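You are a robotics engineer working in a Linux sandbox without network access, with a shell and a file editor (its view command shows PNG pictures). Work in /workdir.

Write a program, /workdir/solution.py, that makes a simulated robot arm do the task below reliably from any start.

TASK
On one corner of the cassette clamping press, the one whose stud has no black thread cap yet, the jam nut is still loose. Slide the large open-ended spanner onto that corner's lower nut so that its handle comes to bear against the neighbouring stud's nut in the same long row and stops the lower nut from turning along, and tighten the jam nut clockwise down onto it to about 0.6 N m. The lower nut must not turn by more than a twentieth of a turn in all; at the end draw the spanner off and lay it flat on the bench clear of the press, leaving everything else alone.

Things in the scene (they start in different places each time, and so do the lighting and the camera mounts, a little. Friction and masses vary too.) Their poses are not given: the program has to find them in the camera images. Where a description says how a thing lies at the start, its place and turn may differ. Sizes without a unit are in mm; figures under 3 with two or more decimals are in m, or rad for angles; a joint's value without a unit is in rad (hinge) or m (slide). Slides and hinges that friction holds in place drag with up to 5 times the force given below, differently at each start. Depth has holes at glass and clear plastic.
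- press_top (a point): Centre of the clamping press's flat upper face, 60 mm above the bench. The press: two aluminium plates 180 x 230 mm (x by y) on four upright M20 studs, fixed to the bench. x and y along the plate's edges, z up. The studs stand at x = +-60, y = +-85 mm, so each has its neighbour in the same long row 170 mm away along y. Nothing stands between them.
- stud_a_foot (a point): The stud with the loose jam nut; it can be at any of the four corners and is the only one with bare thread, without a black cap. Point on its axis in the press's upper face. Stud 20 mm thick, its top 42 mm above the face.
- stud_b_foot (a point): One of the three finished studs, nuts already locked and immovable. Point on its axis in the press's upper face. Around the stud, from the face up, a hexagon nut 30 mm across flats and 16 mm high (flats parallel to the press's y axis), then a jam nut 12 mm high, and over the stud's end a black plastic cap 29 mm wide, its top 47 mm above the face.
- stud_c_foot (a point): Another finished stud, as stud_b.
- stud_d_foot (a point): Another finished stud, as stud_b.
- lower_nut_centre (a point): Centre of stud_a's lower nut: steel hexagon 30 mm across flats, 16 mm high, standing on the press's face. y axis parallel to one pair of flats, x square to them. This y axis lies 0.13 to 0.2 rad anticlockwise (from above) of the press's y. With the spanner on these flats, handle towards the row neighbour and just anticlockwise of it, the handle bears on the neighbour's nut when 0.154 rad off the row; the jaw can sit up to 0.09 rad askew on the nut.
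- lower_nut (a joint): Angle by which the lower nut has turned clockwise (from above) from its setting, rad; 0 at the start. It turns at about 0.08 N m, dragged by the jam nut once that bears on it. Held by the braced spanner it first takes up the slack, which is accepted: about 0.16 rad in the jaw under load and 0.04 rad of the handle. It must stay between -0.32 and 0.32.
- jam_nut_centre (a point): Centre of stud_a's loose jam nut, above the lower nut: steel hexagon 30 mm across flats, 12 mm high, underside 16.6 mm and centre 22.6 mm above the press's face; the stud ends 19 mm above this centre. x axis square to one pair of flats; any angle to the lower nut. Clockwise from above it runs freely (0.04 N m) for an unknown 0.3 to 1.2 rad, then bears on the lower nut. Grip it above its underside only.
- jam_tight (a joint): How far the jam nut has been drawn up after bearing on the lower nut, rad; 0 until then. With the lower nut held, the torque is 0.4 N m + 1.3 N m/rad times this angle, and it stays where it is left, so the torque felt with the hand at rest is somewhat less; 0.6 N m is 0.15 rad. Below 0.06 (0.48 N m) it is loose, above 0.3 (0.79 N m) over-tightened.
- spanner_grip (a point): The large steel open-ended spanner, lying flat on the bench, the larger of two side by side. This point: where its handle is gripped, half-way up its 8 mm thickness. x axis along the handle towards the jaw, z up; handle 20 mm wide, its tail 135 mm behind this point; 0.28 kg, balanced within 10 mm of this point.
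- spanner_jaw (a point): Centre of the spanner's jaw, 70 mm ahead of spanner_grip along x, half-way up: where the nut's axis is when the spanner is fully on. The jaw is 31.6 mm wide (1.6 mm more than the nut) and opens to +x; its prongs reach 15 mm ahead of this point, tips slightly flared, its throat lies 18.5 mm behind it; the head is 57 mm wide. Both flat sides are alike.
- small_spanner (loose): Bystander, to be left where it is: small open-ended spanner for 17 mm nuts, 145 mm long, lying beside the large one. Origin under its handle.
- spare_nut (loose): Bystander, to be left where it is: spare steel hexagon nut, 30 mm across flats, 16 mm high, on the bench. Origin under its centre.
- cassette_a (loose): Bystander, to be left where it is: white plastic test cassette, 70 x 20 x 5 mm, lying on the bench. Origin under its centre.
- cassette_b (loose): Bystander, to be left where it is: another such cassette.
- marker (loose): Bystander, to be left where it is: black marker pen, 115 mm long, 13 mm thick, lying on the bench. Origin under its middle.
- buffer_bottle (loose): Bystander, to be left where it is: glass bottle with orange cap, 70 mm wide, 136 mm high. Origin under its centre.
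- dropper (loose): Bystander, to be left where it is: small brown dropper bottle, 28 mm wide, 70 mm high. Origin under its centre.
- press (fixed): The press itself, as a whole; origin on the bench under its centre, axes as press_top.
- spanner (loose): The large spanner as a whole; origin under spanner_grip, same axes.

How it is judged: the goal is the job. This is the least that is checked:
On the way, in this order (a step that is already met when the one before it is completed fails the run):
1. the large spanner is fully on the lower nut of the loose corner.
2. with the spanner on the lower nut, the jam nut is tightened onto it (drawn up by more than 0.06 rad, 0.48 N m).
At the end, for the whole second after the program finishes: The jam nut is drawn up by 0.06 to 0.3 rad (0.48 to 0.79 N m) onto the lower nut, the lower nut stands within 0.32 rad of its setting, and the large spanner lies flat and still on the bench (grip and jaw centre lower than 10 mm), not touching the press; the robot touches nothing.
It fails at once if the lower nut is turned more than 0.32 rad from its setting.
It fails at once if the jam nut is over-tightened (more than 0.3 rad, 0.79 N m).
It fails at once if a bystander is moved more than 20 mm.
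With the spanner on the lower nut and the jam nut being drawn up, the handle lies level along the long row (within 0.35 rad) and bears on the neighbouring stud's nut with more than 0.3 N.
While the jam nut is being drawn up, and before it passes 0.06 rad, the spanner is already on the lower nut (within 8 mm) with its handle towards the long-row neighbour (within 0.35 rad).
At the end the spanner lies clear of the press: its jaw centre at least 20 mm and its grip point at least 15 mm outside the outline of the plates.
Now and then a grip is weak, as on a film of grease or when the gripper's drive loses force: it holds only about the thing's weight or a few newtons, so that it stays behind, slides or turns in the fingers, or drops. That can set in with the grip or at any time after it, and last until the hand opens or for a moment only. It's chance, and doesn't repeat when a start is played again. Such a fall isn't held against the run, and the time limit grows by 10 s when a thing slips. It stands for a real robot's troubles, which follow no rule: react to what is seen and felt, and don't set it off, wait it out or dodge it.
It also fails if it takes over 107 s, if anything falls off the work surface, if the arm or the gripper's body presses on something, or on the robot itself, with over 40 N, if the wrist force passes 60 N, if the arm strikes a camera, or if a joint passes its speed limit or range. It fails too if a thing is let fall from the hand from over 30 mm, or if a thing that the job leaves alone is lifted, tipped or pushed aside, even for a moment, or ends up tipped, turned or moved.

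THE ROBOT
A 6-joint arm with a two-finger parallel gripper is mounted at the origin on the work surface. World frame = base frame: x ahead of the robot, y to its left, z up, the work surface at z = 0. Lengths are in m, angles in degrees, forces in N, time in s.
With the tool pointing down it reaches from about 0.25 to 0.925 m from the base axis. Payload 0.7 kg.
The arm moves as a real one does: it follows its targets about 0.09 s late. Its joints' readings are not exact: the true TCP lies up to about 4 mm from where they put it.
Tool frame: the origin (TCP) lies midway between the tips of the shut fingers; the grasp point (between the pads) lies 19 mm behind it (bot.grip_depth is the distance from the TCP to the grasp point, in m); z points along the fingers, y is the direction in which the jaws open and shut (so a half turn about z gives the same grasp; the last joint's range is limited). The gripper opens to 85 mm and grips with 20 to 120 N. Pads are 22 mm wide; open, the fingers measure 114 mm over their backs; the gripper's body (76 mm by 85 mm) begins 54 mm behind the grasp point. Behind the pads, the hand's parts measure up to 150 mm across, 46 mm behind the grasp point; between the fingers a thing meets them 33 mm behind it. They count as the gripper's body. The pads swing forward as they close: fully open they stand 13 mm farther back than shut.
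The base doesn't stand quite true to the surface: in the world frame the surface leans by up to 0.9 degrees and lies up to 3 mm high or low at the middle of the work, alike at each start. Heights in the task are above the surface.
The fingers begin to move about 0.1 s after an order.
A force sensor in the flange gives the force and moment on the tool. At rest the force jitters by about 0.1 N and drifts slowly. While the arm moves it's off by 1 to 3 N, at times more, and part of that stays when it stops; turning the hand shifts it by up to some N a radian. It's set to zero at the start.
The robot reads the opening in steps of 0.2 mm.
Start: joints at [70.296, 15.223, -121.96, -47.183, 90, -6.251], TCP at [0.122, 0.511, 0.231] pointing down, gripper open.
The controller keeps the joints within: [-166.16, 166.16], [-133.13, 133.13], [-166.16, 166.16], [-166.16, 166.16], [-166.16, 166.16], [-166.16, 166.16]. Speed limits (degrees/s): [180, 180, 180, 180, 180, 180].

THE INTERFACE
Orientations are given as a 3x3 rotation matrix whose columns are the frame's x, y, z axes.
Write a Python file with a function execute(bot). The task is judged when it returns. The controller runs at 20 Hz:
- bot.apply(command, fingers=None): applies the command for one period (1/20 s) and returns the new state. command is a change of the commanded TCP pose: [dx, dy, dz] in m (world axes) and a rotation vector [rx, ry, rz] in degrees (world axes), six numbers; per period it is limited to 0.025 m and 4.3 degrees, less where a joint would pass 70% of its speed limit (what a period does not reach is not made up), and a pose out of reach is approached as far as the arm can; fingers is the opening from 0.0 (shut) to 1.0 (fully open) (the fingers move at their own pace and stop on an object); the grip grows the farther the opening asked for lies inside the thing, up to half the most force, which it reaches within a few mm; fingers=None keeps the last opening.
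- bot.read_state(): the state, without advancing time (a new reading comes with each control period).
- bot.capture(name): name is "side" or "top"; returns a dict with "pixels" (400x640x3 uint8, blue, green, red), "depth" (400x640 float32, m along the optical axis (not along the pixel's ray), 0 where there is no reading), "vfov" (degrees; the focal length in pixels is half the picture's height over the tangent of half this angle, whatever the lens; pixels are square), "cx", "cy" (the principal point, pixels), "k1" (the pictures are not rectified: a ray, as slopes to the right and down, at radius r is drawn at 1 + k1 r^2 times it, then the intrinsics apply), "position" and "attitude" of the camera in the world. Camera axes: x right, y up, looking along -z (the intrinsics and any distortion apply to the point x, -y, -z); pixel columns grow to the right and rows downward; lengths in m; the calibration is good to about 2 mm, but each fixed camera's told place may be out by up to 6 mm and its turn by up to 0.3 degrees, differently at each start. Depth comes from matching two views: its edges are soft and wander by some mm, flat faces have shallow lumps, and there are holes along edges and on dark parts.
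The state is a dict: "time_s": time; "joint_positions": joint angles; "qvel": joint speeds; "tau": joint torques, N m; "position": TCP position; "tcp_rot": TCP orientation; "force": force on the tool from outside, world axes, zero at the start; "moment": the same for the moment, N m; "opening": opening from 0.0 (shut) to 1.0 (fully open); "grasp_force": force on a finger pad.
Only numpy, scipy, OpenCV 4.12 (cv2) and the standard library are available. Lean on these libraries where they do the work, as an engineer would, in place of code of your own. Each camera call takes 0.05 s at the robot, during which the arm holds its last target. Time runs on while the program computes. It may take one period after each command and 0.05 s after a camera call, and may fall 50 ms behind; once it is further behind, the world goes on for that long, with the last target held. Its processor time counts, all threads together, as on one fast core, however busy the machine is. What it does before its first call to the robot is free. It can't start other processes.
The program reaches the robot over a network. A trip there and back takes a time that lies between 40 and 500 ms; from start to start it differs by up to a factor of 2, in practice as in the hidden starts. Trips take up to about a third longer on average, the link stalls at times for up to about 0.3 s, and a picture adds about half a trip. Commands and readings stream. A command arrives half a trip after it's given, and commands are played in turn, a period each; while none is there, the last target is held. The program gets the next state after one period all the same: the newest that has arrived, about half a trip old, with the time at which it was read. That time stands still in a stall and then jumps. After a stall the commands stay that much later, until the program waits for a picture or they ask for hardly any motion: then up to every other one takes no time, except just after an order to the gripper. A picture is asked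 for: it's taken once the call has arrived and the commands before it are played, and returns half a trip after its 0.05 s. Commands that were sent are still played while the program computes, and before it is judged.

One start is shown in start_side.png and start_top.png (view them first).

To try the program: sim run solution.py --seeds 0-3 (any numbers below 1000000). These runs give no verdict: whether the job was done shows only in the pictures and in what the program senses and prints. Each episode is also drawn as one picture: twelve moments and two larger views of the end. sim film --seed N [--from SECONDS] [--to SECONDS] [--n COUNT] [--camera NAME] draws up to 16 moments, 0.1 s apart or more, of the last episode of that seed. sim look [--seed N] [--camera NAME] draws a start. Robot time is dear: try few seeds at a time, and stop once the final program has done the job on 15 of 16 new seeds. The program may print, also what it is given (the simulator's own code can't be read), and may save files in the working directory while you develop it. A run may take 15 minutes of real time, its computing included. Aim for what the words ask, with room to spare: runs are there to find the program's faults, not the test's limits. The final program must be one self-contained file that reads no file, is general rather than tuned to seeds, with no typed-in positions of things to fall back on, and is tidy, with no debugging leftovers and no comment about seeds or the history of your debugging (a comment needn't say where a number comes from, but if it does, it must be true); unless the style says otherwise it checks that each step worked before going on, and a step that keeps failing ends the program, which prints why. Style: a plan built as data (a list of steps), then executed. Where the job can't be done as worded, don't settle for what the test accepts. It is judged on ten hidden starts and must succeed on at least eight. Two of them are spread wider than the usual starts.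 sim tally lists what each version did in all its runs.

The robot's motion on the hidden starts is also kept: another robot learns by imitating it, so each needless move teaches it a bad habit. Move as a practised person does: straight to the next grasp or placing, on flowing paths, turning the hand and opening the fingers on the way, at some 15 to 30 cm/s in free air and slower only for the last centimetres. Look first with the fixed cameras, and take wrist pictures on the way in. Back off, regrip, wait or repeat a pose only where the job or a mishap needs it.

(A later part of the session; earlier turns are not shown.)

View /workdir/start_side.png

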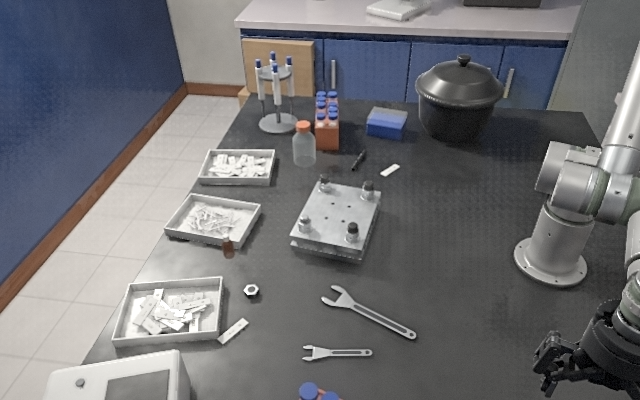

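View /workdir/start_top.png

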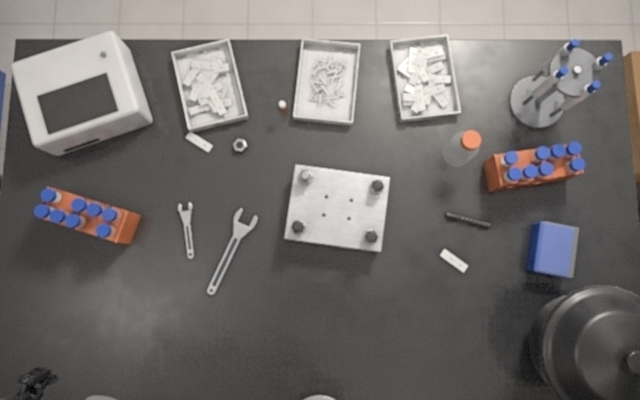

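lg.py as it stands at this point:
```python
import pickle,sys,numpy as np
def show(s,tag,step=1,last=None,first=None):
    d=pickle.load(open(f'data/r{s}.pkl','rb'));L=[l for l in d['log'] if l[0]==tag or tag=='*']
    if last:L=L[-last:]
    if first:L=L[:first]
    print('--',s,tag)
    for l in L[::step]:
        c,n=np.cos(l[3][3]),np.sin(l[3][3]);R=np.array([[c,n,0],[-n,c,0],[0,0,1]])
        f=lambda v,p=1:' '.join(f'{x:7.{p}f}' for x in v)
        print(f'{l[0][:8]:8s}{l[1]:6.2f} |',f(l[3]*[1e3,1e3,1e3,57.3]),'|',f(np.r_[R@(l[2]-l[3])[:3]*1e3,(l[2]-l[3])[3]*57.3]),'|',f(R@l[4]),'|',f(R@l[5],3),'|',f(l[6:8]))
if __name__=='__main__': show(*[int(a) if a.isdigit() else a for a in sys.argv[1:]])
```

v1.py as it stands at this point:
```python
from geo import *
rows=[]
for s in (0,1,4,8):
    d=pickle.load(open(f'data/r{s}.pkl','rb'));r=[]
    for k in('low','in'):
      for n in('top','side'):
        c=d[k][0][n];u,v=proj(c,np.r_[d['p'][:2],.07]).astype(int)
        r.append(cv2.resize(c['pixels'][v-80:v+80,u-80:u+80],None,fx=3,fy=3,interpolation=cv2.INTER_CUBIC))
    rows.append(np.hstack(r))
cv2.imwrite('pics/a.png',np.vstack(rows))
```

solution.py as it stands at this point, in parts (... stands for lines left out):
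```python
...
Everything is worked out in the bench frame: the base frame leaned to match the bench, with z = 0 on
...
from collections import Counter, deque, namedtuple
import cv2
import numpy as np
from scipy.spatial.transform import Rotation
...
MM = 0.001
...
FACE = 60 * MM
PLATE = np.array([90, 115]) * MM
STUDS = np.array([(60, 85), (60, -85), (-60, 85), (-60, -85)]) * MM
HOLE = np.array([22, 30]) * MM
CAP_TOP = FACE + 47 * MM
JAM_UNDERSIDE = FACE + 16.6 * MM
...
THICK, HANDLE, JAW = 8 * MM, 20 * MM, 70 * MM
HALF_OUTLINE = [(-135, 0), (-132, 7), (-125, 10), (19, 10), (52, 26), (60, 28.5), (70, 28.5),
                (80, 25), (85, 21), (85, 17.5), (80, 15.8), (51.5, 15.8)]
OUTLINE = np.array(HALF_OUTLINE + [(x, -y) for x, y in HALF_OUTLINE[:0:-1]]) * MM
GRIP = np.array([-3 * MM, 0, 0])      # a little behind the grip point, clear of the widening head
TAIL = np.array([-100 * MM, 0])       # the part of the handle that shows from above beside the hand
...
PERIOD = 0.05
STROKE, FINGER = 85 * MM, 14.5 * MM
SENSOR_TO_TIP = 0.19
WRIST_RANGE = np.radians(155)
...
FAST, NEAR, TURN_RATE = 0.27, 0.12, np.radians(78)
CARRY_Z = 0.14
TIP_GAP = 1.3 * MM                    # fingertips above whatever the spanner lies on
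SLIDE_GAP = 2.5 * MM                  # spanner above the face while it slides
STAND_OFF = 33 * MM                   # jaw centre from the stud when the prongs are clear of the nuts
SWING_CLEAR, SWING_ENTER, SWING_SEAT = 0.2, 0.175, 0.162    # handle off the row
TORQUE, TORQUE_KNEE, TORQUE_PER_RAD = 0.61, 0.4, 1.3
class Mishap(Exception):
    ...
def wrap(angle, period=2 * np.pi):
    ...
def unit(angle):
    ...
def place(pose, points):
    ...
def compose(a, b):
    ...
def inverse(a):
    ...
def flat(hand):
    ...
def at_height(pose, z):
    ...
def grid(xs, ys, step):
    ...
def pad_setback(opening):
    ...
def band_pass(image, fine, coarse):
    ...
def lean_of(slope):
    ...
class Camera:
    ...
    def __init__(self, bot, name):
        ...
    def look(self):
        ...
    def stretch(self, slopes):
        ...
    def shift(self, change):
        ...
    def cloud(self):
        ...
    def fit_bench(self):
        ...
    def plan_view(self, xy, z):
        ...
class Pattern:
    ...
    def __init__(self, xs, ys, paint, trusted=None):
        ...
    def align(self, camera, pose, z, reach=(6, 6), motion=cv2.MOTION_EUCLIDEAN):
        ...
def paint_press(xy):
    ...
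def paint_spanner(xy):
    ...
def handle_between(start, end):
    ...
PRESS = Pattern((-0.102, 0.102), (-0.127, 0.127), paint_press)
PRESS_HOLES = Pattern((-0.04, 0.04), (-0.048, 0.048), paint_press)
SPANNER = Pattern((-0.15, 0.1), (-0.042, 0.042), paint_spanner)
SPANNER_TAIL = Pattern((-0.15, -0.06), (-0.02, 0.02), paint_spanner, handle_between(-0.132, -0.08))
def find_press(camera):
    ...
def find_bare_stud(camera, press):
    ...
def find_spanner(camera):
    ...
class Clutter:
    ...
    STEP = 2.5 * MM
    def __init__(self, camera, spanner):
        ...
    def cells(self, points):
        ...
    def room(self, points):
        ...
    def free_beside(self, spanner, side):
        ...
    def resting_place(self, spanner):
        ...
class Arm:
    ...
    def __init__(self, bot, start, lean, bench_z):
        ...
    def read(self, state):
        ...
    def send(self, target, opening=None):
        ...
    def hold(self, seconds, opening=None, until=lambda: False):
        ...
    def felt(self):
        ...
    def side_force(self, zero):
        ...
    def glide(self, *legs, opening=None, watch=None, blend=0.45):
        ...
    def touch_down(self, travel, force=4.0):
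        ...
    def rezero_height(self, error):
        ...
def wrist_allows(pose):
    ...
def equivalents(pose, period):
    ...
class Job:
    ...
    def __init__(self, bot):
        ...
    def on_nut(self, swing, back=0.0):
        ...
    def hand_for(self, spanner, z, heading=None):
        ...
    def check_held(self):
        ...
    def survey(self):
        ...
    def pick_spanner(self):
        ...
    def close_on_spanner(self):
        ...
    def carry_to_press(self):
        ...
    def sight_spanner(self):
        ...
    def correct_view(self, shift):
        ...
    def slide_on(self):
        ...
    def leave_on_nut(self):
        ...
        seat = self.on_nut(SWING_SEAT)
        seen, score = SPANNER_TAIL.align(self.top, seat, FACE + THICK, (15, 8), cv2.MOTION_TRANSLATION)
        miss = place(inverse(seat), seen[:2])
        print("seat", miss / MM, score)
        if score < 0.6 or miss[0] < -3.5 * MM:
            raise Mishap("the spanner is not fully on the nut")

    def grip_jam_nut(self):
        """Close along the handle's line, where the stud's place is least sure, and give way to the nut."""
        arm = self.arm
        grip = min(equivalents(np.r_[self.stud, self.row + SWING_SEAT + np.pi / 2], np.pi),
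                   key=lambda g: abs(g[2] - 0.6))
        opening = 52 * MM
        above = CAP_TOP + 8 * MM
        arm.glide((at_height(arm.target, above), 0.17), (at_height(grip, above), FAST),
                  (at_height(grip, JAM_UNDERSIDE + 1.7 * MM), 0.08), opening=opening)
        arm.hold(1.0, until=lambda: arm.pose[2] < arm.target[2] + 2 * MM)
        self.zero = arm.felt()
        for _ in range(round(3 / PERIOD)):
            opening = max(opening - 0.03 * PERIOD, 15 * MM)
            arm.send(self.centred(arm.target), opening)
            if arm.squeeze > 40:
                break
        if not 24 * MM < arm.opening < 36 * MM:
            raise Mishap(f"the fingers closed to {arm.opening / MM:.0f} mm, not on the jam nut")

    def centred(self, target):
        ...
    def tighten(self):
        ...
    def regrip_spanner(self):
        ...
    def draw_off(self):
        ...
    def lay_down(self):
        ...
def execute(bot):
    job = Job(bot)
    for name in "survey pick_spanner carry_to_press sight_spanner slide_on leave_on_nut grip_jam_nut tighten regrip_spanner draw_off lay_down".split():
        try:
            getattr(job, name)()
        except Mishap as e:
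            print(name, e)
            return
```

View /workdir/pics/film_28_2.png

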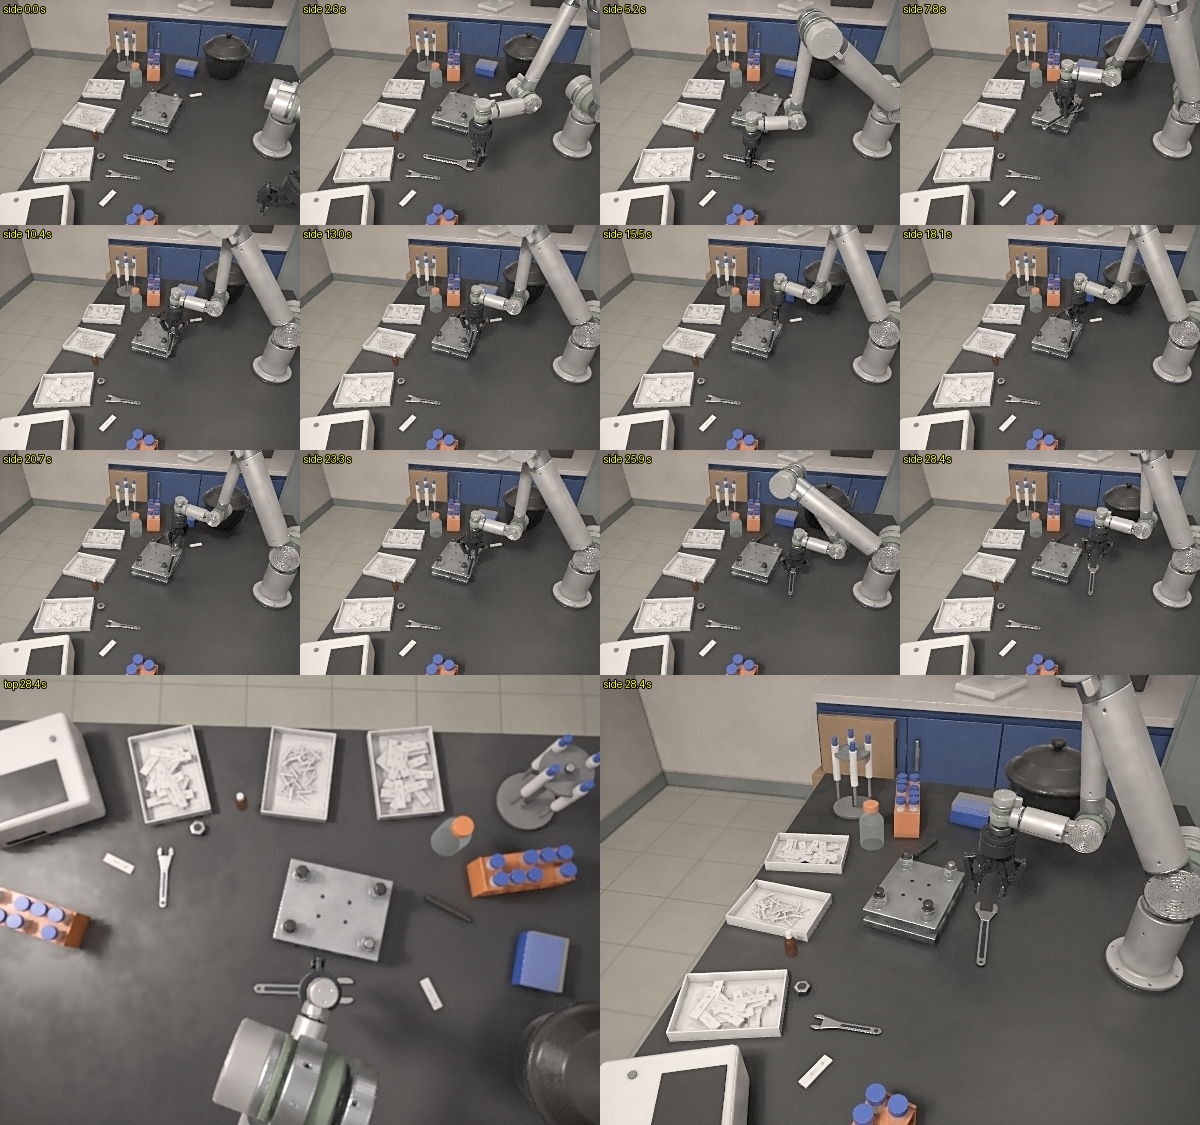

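```bash
cd /workdir; cat > tq.py <<'E'
import pickle,sys,numpy as np,cv2
S=list(map(int,sys.argv[1:]));ims=[]
for s in S:
    L=pickle.load(open(f'data/r{s}.pkl','rb'))['log']
    G=[l for l in L if l[0]=='grip_jam_nut' and l[7]==0 and l[3][2]>.07];T=[l for l in L if l[0]=='tighten']
    im=np.full((420,640,3),255,np.uint8)
    if G and T:
      p=np.polyfit([l[3][3] for l in G],[l[5][2] for l in G],1)
      h0=T[0][3][3];i=max(k for k,l in enumerate(L) if l[0]=='tighten');R=[l for l in L[i-25:i+25] if l[7]==0 and abs(l[3][3]-T[-1][3][3])<.05]
      zr=np.mean([l[5][2] for l in R]);tq=np.array([l[5][2]-np.polyval(p,l[3][3]) for l in T])
      print(s,'slope %.3f zero pred %.3f after %.3f peak %.3f turned %.2f open %.1f-%.1f'%(p[0],np.polyval(p,T[-1][3][3]),zr,np.convolve([l[5][2]-zr for l in T],np.ones(3)/3).max(),h0-min(l[3][3] for l in T),T[4][6],T[int(tq.argmax())][6]))
      for y in np.arange(0,.81,.1): cv2.line(im,(0,int(400-y*480)),(640,int(400-y*480)),(200,200,200));cv2.putText(im,'%.1f'%y,(0,int(400-y*480)),0,.4,0)
      for x in np.arange(0,2,.1): cv2.line(im,(int(30+x*320),0),(int(30+x*320),420),(220,220,220))
      for l,t in zip(T,tq): cv2.circle(im,(int(30+(h0-l[3][3])*320),int(400-t*480)),2,(200,0,0),-1)
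    cv2.putText(im,str(s),(60,30),0,1,0);ims.append(im)
while len(ims)%3: ims.append(ims[0]*0)
cv2.imwrite('pics/a.png',np.vstack([np.hstack(ims[i:i+3]) for i in range(0,len(ims),3)]))
E
python3 tq.py 0 1 2 3; for s in 1 2; do python3 lg.py $s slide_on 2 40; python3 lg.py $s leave_on_nut 2; done; python3 lg.py 2 pick_spanner 3 60; python3 lg.py 1 regrip_spanner 2 12;python3 lg.py 1 draw_off 2 100 30; python3 lg.py 1 lay_down 3
```

View /workdir/pics/a.png

```text
0 slope 0.051 zero pred -0.130 after -0.136 peak 0.680 turned 1.20 open 30.8-30.5
1 slope -0.007 zero pred 0.002 after -0.061 peak 0.633 turned 0.77 open 31.0-31.0
2 slope 0.021 zero pred -0.046 after -0.027 peak 0.614 turned 0.73 open 30.8-30.8
3 slope 0.014 zero pred -0.033 after -0.016 peak 0.616 turned 1.33 open 28.2-28.2
-- 1 slide_on
slide_on  9.24 |   478.4  -110.6    68.0   105.4 |     4.3     2.2    -4.1    -0.6 |     2.0    -3.0    -2.9 |   0.001  -0.061  -0.041 |    17.9    60.6
slide_on  9.34 |   476.4  -109.9    65.2   104.9 |     4.4     0.5    -1.4    -0.1 |     1.5    -1.9    -2.6 |  -0.003  -0.071  -0.018 |    17.9    60.7
slide_on  9.43 |   475.2  -109.1    64.4   104.6 |     3.6    -0.4    -0.6     0.2 |     1.2    -2.3    -2.9 |   0.008  -0.027  -0.028 |    17.9    60.7
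slide_on  9.54 |   474.8  -107.3    64.4   104.6 |     4.3    -0.4    -0.6     0.2 |     2.1    -2.5    -2.7 |   0.001  -0.061  -0.022 |    17.9    60.7
slide_on  9.64 |   474.7  -106.0    64.3   104.6 |     4.0    -0.1    -0.5     0.1 |     0.9    -2.2    -2.8 |  -0.002  -0.025  -0.025 |    17.9    60.7
slide_on  9.74 |   474.1  -103.4    64.2   104.7 |     2.1    -0.1    -0.4     0.1 |     1.4    -2.4    -1.9 |  -0.004  -0.071  -0.017 |    17.9    60.7
slide_on  9.84 |   473.8  -101.9    64.0   104.8 |     3.1    -0.0    -0.2     0.0 |     1.3    -1.6    -2.7 |  -0.000  -0.058  -0.021 |    17.9    60.7
slide_on  9.94 |   473.6  -100.8    64.1   104.7 |     2.8     0.1    -0.3     0.0 |     1.0    -1.5    -3.5 |  -0.006  -0.013  -0.019 |    17.9    60.7
slide_on 10.04 |   472.9   -98.7    63.9   104.8 |     2.4     0.0    -0.1    -0.0 |     0.8    -2.8    -2.6 |  -0.007  -0.065  -0.029 |    17.9    60.7
slide_on 10.13 |   472.7   -97.6    63.8   104.8 |     3.1     0.0    -0.0    -0.0 |     0.8    -2.5    -2.5 |  -0.001  -0.040  -0.033 |    17.9    60.7
slide_on 10.23 |   472.3   -96.0    63.8   104.8 |     2.7     0.1     0.0    -0.0 |     0.8    -2.3    -2.6 |   0.003  -0.030  -0.032 |    17.9    60.7
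slide_on 10.33 |   471.7   -94.2    63.6   104.8 |     2.9     0.1     0.2    -0.1 |     1.2    -2.5    -3.2 |  -0.003  -0.050  -0.021 |    17.9    60.7
slide_on 10.43 |   471.4   -92.9    63.6   104.7 |     4.1     0.3     0.2    -0.2 |     1.3    -2.5    -2.1 |  -0.013  -0.045  -0.022 |    17.9    60.7
slide_on 10.54 |   470.6   -90.8    63.5   104.6 |     4.3     0.3     0.3    -0.2 |     1.2    -1.9    -3.8 |  -0.000  -0.017  -0.026 |    17.9    60.7
slide_on 10.64 |   469.7   -88.4    63.4   104.5 |     4.2     0.2     0.4    -0.2 |     0.8    -2.2    -3.4 |   0.001  -0.053  -0.025 |    17.9    60.7
slide_on 10.74 |   468.9   -86.1    63.3   104.4 |     4.4     0.2     0.5    -0.2 |     0.9    -2.8    -3.0 |   0.000  -0.041  -0.035 |    17.9    60.7
slide_on 10.83 |   468.2   -84.0    63.4   104.3 |     3.4     0.1     0.4    -0.2 |     2.1    -2.4    -3.1 |  -0.006  -0.055  -0.047 |    17.9    60.7
slide_on 10.94 |   467.6   -81.4    63.8   104.1 |     2.1     0.2    -0.0    -0.1 |     1.8    -2.4    -2.8 |   0.005  -0.039  -0.024 |    17.9    60.7
slide_on 11.04 |   467.3   -80.1    64.0   104.1 |     2.9     0.2    -0.2    -0.1 |     1.4    -2.2    -3.2 |  -0.004  -0.050  -0.041 |    17.9    60.6
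slide_on 11.13 |   467.1   -79.2    64.3   104.0 |     1.9     0.3    -0.5    -0.0 |     1.2    -2.3    -3.5 |   0.005  -0.008  -0.027 |    17.9    60.6
-- 1 leave_on_nut
leave_on 11.24 |   467.1   -78.6    64.7   104.0 |     0.3     0.4    -1.4     0.0 |    -6.3    -0.7    -4.0 |   0.218   1.421   0.024 |    17.9    60.6
leave_on 11.33 |   467.0   -78.6    64.7   104.0 |    -0.8     0.3    -2.5     0.1 |    -6.8    -0.7    -4.0 |   0.212   1.446   0.019 |    17.9    60.6
leave_on 11.43 |   467.1   -78.6    64.8   104.0 |    -0.8     0.4    -3.8     0.1 |    -6.2    -0.6    -4.2 |   0.172   1.300   0.016 |    17.9    60.6
leave_on 11.54 |   467.5   -78.6    65.1   104.0 |    -0.7     0.8    -4.7    -0.0 |    -2.8    -0.0    -4.0 |   0.344   0.735   0.084 |    17.9    60.6
leave_on 11.64 |   467.7   -78.6    64.5   104.1 |    -0.6     1.0    -4.1    -0.1 |    -2.2     0.4    -2.2 |   0.465   0.475   0.157 |    17.9    60.8
leave_on 11.74 |   467.6   -78.6    63.1   104.1 |    -0.7     0.9    -2.7    -0.1 |    -4.0    -1.3    -2.1 |   0.240   0.861   0.055 |    17.9    60.8
leave_on 11.83 |   467.5   -78.6    62.5   104.1 |    -0.7     0.8    -2.2    -0.1 |    -4.8    -0.9    -1.8 |   0.160   1.034   0.033 |    17.9    60.8
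leave_on 11.94 |   467.5   -78.6    62.5   104.1 |    -0.7     0.8    -2.4    -0.1 |    -4.9    -0.8    -1.7 |   0.174   1.027   0.028 |    17.9    60.8
leave_on 12.04 |   467.5   -78.6    62.5   104.1 |    -0.7     0.8    -2.4    -0.1 |    -4.9    -0.9    -1.5 |   0.265   0.982   0.062 |    17.9    60.8
leave_on 12.14 |   467.5   -78.6    62.2   104.1 |    -0.7     0.8    -2.3    -0.1 |    -4.5    -0.7    -1.5 |   0.213   1.007   0.051 |    17.9    60.8
leave_on 12.24 |   467.5   -78.6    61.3   104.1 |    -0.7     0.8     0.0    -0.1 |    -4.7    -0.9    -1.1 |   0.218   1.018   0.051 |    17.9    60.8
leave_on 12.34 |   467.5   -78.6    61.2   104.1 |    -0.7     0.8     0.1    -0.1 |    -4.9    -0.9    -1.4 |   0.234   1.013   0.055 |    17.9    60.9
leave_on 12.44 |   467.4   -78.2    61.1   104.1 |    -1.2     0.8     0.2    -0.1 |     0.3    -1.3     0.9 |   0.062   0.015  -0.020 |    21.4     0.0
-- 2 slide_on
slide_on 10.02 |   449.9   -55.4    64.1    88.5 |    -6.3    -0.7    -0.3    -0.2 |     0.1     0.3    -3.2 |  -0.004   0.005  -0.002 |    17.9    61.1
slide_on 10.12 |   450.3   -57.0    64.3    88.5 |    -4.7    -0.2    -0.5    -0.2 |    -0.3    -0.6    -4.2 |   0.031  -0.006  -0.004 |    17.9    61.1
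slide_on 10.21 |   450.6   -59.7    64.5    88.5 |    -2.3     0.1    -0.7    -0.1 |    -0.2    -0.0    -3.3 |   0.014   0.044   0.013 |    17.9    61.1
slide_on 10.31 |   450.7   -61.0    64.6    88.4 |    -3.2     0.3    -0.8    -0.0 |     0.1    -0.5    -3.7 |   0.015   0.025   0.003 |    17.9    61.1
slide_on 10.42 |   450.7   -61.6    64.6    88.4 |    -3.2     0.3    -0.8    -0.0 |     0.5     0.1    -3.3 |   0.020  -0.015   0.005 |    17.9    61.1
slide_on 10.52 |   450.9   -63.4    64.7    88.4 |    -2.5     0.5    -0.9    -0.0 |     0.5    -0.1    -3.5 |   0.011   0.027   0.007 |    17.9    61.1
slide_on 10.62 |   450.9   -64.6    64.8    88.3 |    -3.1     0.6    -1.0     0.0 |     0.2    -0.3    -3.6 |   0.018   0.024   0.011 |    17.9    61.1
slide_on 10.72 |   450.6   -65.5    64.6    88.4 |    -2.9     0.3    -0.8    -0.0 |     1.5    -1.0    -3.4 |   0.032   0.002   0.012 |    17.9    61.1
slide_on 10.82 |   450.6   -67.0    64.5    88.4 |    -2.8     0.3    -0.7    -0.0 |     0.9    -0.9    -3.2 |  -0.065  -0.220   0.062 |    17.9    61.1
slide_on 10.91 |   450.6   -67.4    64.5    88.4 |    -3.4     0.3    -0.7    -0.1 |     3.6    -1.0    -3.3 |  -0.131  -0.743   0.146 |    17.9    61.1
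slide_on 11.02 |   450.6   -68.5    64.5    88.4 |    -2.6     0.3    -0.7    -0.1 |    -0.5    -1.8    -3.0 |  -0.340   0.090   0.164 |    17.9    61.1
slide_on 11.12 |   450.9   -70.3    64.7    88.3 |    -3.3     0.4    -0.9    -0.1 |     0.9    -1.3    -2.8 |  -0.287  -0.001   0.166 |    17.9    61.1
slide_on 11.22 |   450.9   -70.9    64.6    88.3 |    -5.2     0.1    -0.8    -0.2 |     1.6    -2.1    -2.6 |  -0.361  -0.074   0.195 |    17.9    61.1
slide_on 11.31 |   450.9   -72.6    64.5    88.2 |    -6.0    -0.1    -0.7    -0.3 |     0.4    -2.0    -2.6 |  -0.387  -0.064   0.190 |    17.9    61.1
slide_on 11.42 |   451.0   -75.4    64.5    88.1 |    -5.4    -0.1    -0.7    -0.3 |     1.1    -2.9    -2.7 |  -0.424  -0.067   0.210 |    17.9    61.1
slide_on 11.52 |   451.1   -78.0    64.5    87.9 |    -5.4    -0.2    -0.7    -0.3 |     0.6    -3.1    -4.0 |  -0.412  -0.059   0.207 |    17.9    61.1
slide_on 11.62 |   451.2   -80.3    64.4    87.8 |    -5.6    -0.3    -0.6    -0.2 |     1.6    -2.6    -3.8 |  -0.418  -0.061   0.204 |    17.9    61.1
slide_on 11.71 |   451.3   -82.6    64.4    87.7 |    -3.3    -0.2    -0.6    -0.1 |     0.5    -2.7    -2.9 |  -0.407  -0.063   0.179 |    17.9    61.1
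slide_on 11.81 |   451.4   -85.0    64.3    87.6 |    -2.3    -0.1    -0.5    -0.0 |     0.2    -3.0    -2.4 |  -0.378  -0.014   0.157 |    17.9    61.1
slide_on 11.91 |   451.4   -85.7    64.3    87.6 |    -1.8    -0.2    -0.5     0.0 |     2.9    -2.7    -3.0 |  -0.412  -0.369   0.176 |    17.9    61.1
-- 2 leave_on_nut
leave_on 12.02 |   451.3   -85.9    64.2    87.7 |    -0.4    -0.3    -0.9    -0.1 |     7.3    -2.7    -2.5 |  -0.388  -1.258   0.203 |    17.9    61.1
leave_on 12.12 |   451.3   -85.9    64.1    87.7 |     0.9    -0.3    -1.9    -0.1 |     8.3    -2.8    -2.5 |  -0.355  -1.422   0.179 |    17.9    61.2
leave_on 12.22 |   451.1   -85.9    63.7    87.7 |     0.9    -0.5    -2.7    -0.1 |     6.8    -4.5    -0.9 |  -0.620  -1.164   0.269 |    17.9    61.3
leave_on 12.32 |   451.0   -85.9    62.6    87.6 |     0.9    -0.6    -2.2     0.0 |     6.7    -4.1    -0.3 |  -0.667  -1.198   0.308 |    17.9    61.4
leave_on 12.42 |   451.1   -85.9    60.7    87.6 |     0.9    -0.5     0.6     0.0 |     7.1    -3.3     0.8 |  -0.566  -1.358   0.295 |    17.9    61.5
leave_on 12.51 |   451.5   -86.0    60.5    87.5 |     1.0    -0.1     0.8     0.1 |     9.7     4.5    14.5 |   1.082  -1.931   0.194 |    17.9    63.5
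leave_on 12.61 |   451.5   -86.0    60.5    87.5 |     1.0    -0.1     0.8     0.1 |     8.4     0.5     4.3 |   0.199  -1.711   0.181 |    18.3    46.3
-- 2 pick_spanner
pick_spa  3.12 |   492.2   204.8    92.2    -1.0 |    11.8    -7.8   -32.2    -2.1 |    -1.1    -0.9     0.4 |  -0.052  -0.058  -0.044 |    42.0     0.0
pick_spa  3.27 |   501.4   197.3    73.5    -2.9 |     2.5    -0.4   -34.5    -0.3 |    -2.0    -2.2     0.4 |  -0.024  -0.018  -0.030 |    42.0     0.0
pick_spa  3.41 |   502.2   197.0    52.7    -3.0 |     1.7    -0.1   -28.5    -0.1 |    -2.5    -0.8     1.0 |  -0.005  -0.017  -0.037 |    42.0     0.0
pick_spa  3.55 |   501.4   196.8    34.5    -3.0 |     2.5     0.1   -20.1    -0.1 |    -1.5    -0.8     0.2 |  -0.009   0.016  -0.033 |    42.0     0.0
pick_spa  3.72 |   502.8   197.4    20.6    -3.1 |     1.1    -0.6   -13.3    -0.1 |    -2.5    -2.3     0.3 |   0.013  -0.006  -0.027 |    42.0     0.0
pick_spa  3.87 |   503.3   197.5    11.2    -3.1 |     0.5    -0.7    -6.1    -0.1 |    -2.0    -1.6     0.9 |  -0.001  -0.002  -0.025 |    42.0     0.0
pick_spa  4.01 |   503.5   197.1     6.2    -3.1 |     0.4    -0.3    -2.4    -0.0 |    -1.0    -1.1    -0.1 |  -0.001   0.003  -0.033 |    42.0     0.0
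pick_spa  4.17 |   504.0   197.1     5.3    -3.2 |    -0.1    -0.3    -2.7    -0.0 |    -2.5    -1.8     0.6 |   0.003  -0.014  -0.025 |    42.0     0.0
pick_spa  4.32 |   504.0   197.1     3.6    -3.2 |    -0.2    -0.3    -1.6     0.0 |    -1.5    -1.1     0.6 |  -0.007   0.007  -0.019 |    42.0     0.0
pick_spa  4.46 |   503.9   197.1     3.0    -3.2 |    -0.1    -0.3    -2.4     0.0 |    -1.1    -0.9     1.2 |  -0.017   0.006  -0.014 |    42.0     0.0
pick_spa  4.62 |   504.0   197.1     1.7    -3.2 |    -0.2    -0.3    -1.8     0.0 |    -1.2    -1.4     1.1 |  -0.013   0.006  -0.027 |    42.0     0.0
pick_spa  4.77 |   503.9   197.1     0.9    -3.2 |    -0.1    -0.3    -2.3     0.0 |    -1.4    -1.2     0.6 |   0.006   0.009  -0.022 |    42.0     0.0
pick_spa  4.92 |   504.0   197.1    -0.4    -3.2 |    -0.1    -0.3    -1.7     0.0 |    -1.5    -1.7     0.2 |   0.002   0.004  -0.022 |    42.0     0.0
pick_spa  5.06 |   503.9   197.1    -1.2    -3.2 |    -0.1    -0.3    -2.3     0.0 |    -1.9    -1.1     0.1 |  -0.004  -0.001  -0.027 |    42.0     0.0
pick_spa  5.22 |   504.0   197.1    -2.5    -3.2 |    -0.1    -0.3    -1.9     0.0 |    -2.5    -1.7     0.1 |  -0.006  -0.007  -0.041 |    42.0     0.0
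pick_spa  5.36 |   503.9   197.1    -3.4    -3.2 |    -0.1    -0.3    -2.2     0.0 |    -2.4    -1.3     0.7 |  -0.016  -0.001  -0.035 |    42.0     0.0
pick_spa  5.52 |   504.1   197.1    -2.0    -3.2 |    -0.3    -0.3    -0.9     0.0 |   -17.4    -5.7    21.4 |  -1.194   2.796  -0.225 |    42.0    10.3
pick_spa  5.67 |   504.2   197.1    -2.0    -3.2 |    -0.3    -0.3     3.3     0.0 |   -23.8    -8.1    28.4 |  -1.655   4.023  -0.247 |    42.0    14.0
pick_spa  5.81 |   504.1   197.1    -1.3    -3.2 |    -0.2    -0.3     2.6     0.0 |    -2.1    -1.1     0.6 |   0.006  -0.019  -0.032 |    42.0     0.0
pick_spa  5.97 |   504.2   196.9    -0.3    -3.2 |    -0.3    -0.2     1.6     0.0 |    -3.9    -2.8     5.4 |  -0.889   0.250  -0.035 |    26.3     3.6
-- 1 regrip_spanner
regrip_s 21.56 |   467.2   -79.6    70.9   -76.4 |    -0.5    -0.7    -9.5     0.0 |    -7.1    -5.6     0.3 |  -0.031   0.033  -0.116 |    51.9     0.0
regrip_s 21.67 |   466.7   -79.4    64.4   -76.4 |    -0.3    -0.3    -3.1     0.1 |    -7.8    -5.8     0.6 |  -0.047   0.026  -0.126 |    51.9     0.0
regrip_s 21.76 |   466.5   -79.4    62.4   -76.4 |    -0.2    -0.1    -1.1     0.1 |    -8.2    -5.1     0.4 |  -0.042   0.036  -0.105 |    51.9     0.0
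regrip_s 21.87 |   466.7   -79.4    62.3   -76.4 |    -0.3    -0.2    -1.0     0.1 |    -7.9    -5.2     0.7 |  -0.042   0.033  -0.118 |    48.4     0.0
regrip_s 21.97 |   466.7   -79.4    62.3   -76.4 |    -0.3    -0.2    -1.0     0.1 |    -8.3    -5.2     0.3 |  -0.038   0.037  -0.126 |    33.8     0.0
regrip_s 22.06 |   466.5   -79.5    62.3   -76.4 |    -0.3    -0.0    -1.0     0.1 |    -8.6   -14.4     8.8 |  -2.218   0.360  -0.099 |    20.2     5.9
-- 1 draw_off
draw_off 22.17 |   466.5   -79.5    62.6   -76.4 |    -0.3    -0.1    -1.3     0.1 |    -7.7   -10.3    10.9 |  -1.117  -0.023   0.053 |    17.6    59.7
draw_off 22.26 |   466.5   -79.5    62.6   -76.4 |     0.6    -0.0    -1.2     0.1 |    -8.0   -10.3    10.7 |  -1.118  -0.016   0.050 |    17.6    59.7
draw_off 22.37 |   466.5   -79.5    62.6   -76.4 |     3.4     0.0    -0.9     0.1 |    -7.9   -10.4    10.9 |  -1.108  -0.018   0.047 |    17.6    59.7
draw_off 22.47 |   466.5   -79.5    62.6   -76.4 |     7.6     0.1    -0.5     0.1 |    -9.8    -9.8    11.5 |  -0.993   0.375   0.062 |    17.6    59.7
draw_off 22.56 |   466.5   -79.7    62.5   -76.2 |    12.0     0.2     0.0     0.0 |   -18.1    -7.7    18.3 |  -0.631   1.977   0.007 |    17.6    60.5
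draw_off 22.66 |   466.9   -82.3    62.5   -76.1 |    13.9     0.6     0.5     0.0 |   -18.4    -7.9    22.2 |  -0.585   2.071  -0.130 |    17.6    60.9
draw_off 22.77 |   468.4   -87.6    62.5   -76.1 |    13.3     1.0     0.8     0.3 |   -11.8    -7.0    16.4 |  -0.424   0.716  -0.002 |    17.6    60.3
draw_off 22.86 |   469.5   -92.0    62.5   -76.0 |    13.5     2.1     1.2     0.9 |   -12.4    -5.9    15.9 |  -0.364   0.681  -0.021 |    17.6    60.2
draw_off 22.97 |   471.2   -96.9    62.6   -75.7 |    13.0     2.9     1.8     1.2 |   -11.6    -5.9    13.0 |  -0.192   0.552  -0.142 |    17.6    59.9
draw_off 23.06 |   473.1  -101.0    62.6   -75.1 |    11.6     2.8     4.0     1.2 |   -11.5    -6.1    11.2 |  -0.191   0.501  -0.151 |    17.6    59.8
draw_off 23.16 |   475.1  -105.1    62.6   -74.5 |     8.2     2.1    10.1     0.7 |    -9.4    -5.4     7.6 |  -0.081   0.353  -0.138 |    17.6    59.4
draw_off 23.27 |   475.0  -108.0    63.0   -74.0 |     5.5     3.0    21.4     0.2 |    -8.5    -5.0    -3.4 |  -0.050   0.007  -0.114 |    17.6    58.7
draw_off 23.37 |   475.5  -109.6    68.9   -73.9 |     3.8     2.9    30.9     0.0 |    -7.4    -6.0    -4.2 |  -0.040   0.062  -0.127 |    17.6    58.7
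draw_off 23.47 |   476.5  -110.3    81.2   -73.8 |     2.5     0.4    33.6     0.0 |    -7.4    -4.8    -3.6 |  -0.010   0.076  -0.121 |    17.6    58.7
draw_off 23.57 |   476.8  -110.4    96.8   -73.8 |     0.3    -9.3    27.7     0.0 |    -8.5    -6.3    -3.7 |  -0.013   0.088  -0.128 |    17.6    58.7
-- 1 lay_down
lay_down 25.07 |   330.0  -122.8     7.4   -73.9 |     0.3     0.8    -3.7     0.1 |    -7.7    -5.0    -2.9 |  -0.034   0.079  -0.118 |    17.6    58.7
lay_down 25.21 |   330.4  -123.1     5.3   -73.9 |    -0.1     0.4    -3.4     0.1 |    -8.3    -5.1    -1.7 |  -0.040   0.066  -0.121 |    17.6    58.7
lay_down 25.37 |   330.9  -123.3     3.7   -73.9 |    -0.4     0.1    -1.8     0.1 |    -9.9    -6.2     6.3 |  -0.313   0.371  -0.119 |    17.6    59.8
lay_down 25.52 |   331.3  -123.6     3.7   -73.9 |    -0.8    -0.2     0.0     0.1 |   -10.0    -7.2     9.8 |  -0.436   0.383  -0.138 |    17.6    60.2
lay_down 25.67 |   330.6  -123.2     3.1   -73.9 |    -0.2     0.3     0.6     0.1 |    -7.9    -4.9     0.1 |  -0.042   0.045  -0.120 |    28.4     0.0
lay_down 25.82 |   330.4  -123.1     3.2   -73.9 |    -0.1     0.5     1.8     0.1 |    -8.3    -4.9     0.2 |  -0.034   0.031  -0.120 |    44.9     0.0
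lay_down 25.97 |   330.7  -123.2     4.0   -73.9 |    -0.2     0.2    15.7     0.1 |    -8.1    -4.5     0.0 |  -0.037   0.043  -0.109 |    45.1     0.0
lay_down 26.12 |   332.0  -123.5    11.6   -73.8 |    -0.9    -0.9    40.2     0.0 |    -7.5    -5.7    -2.3 |  -0.030   0.048  -0.139 |    45.1     0.0
lay_down 26.27 |   332.0  -123.1    37.9   -73.9 |    -0.6    -1.0    46.1     0.0 |    -6.1    -4.2    -1.4 |  -0.036   0.050  -0.114 |    45.1     0.0
lay_down 26.42 |   330.8  -122.0    73.6   -73.9 |     0.9    -0.2    25.1     0.0 |    -8.2    -6.3    -0.3 |  -0.057   0.054  -0.123 |    45.1     0.0
```

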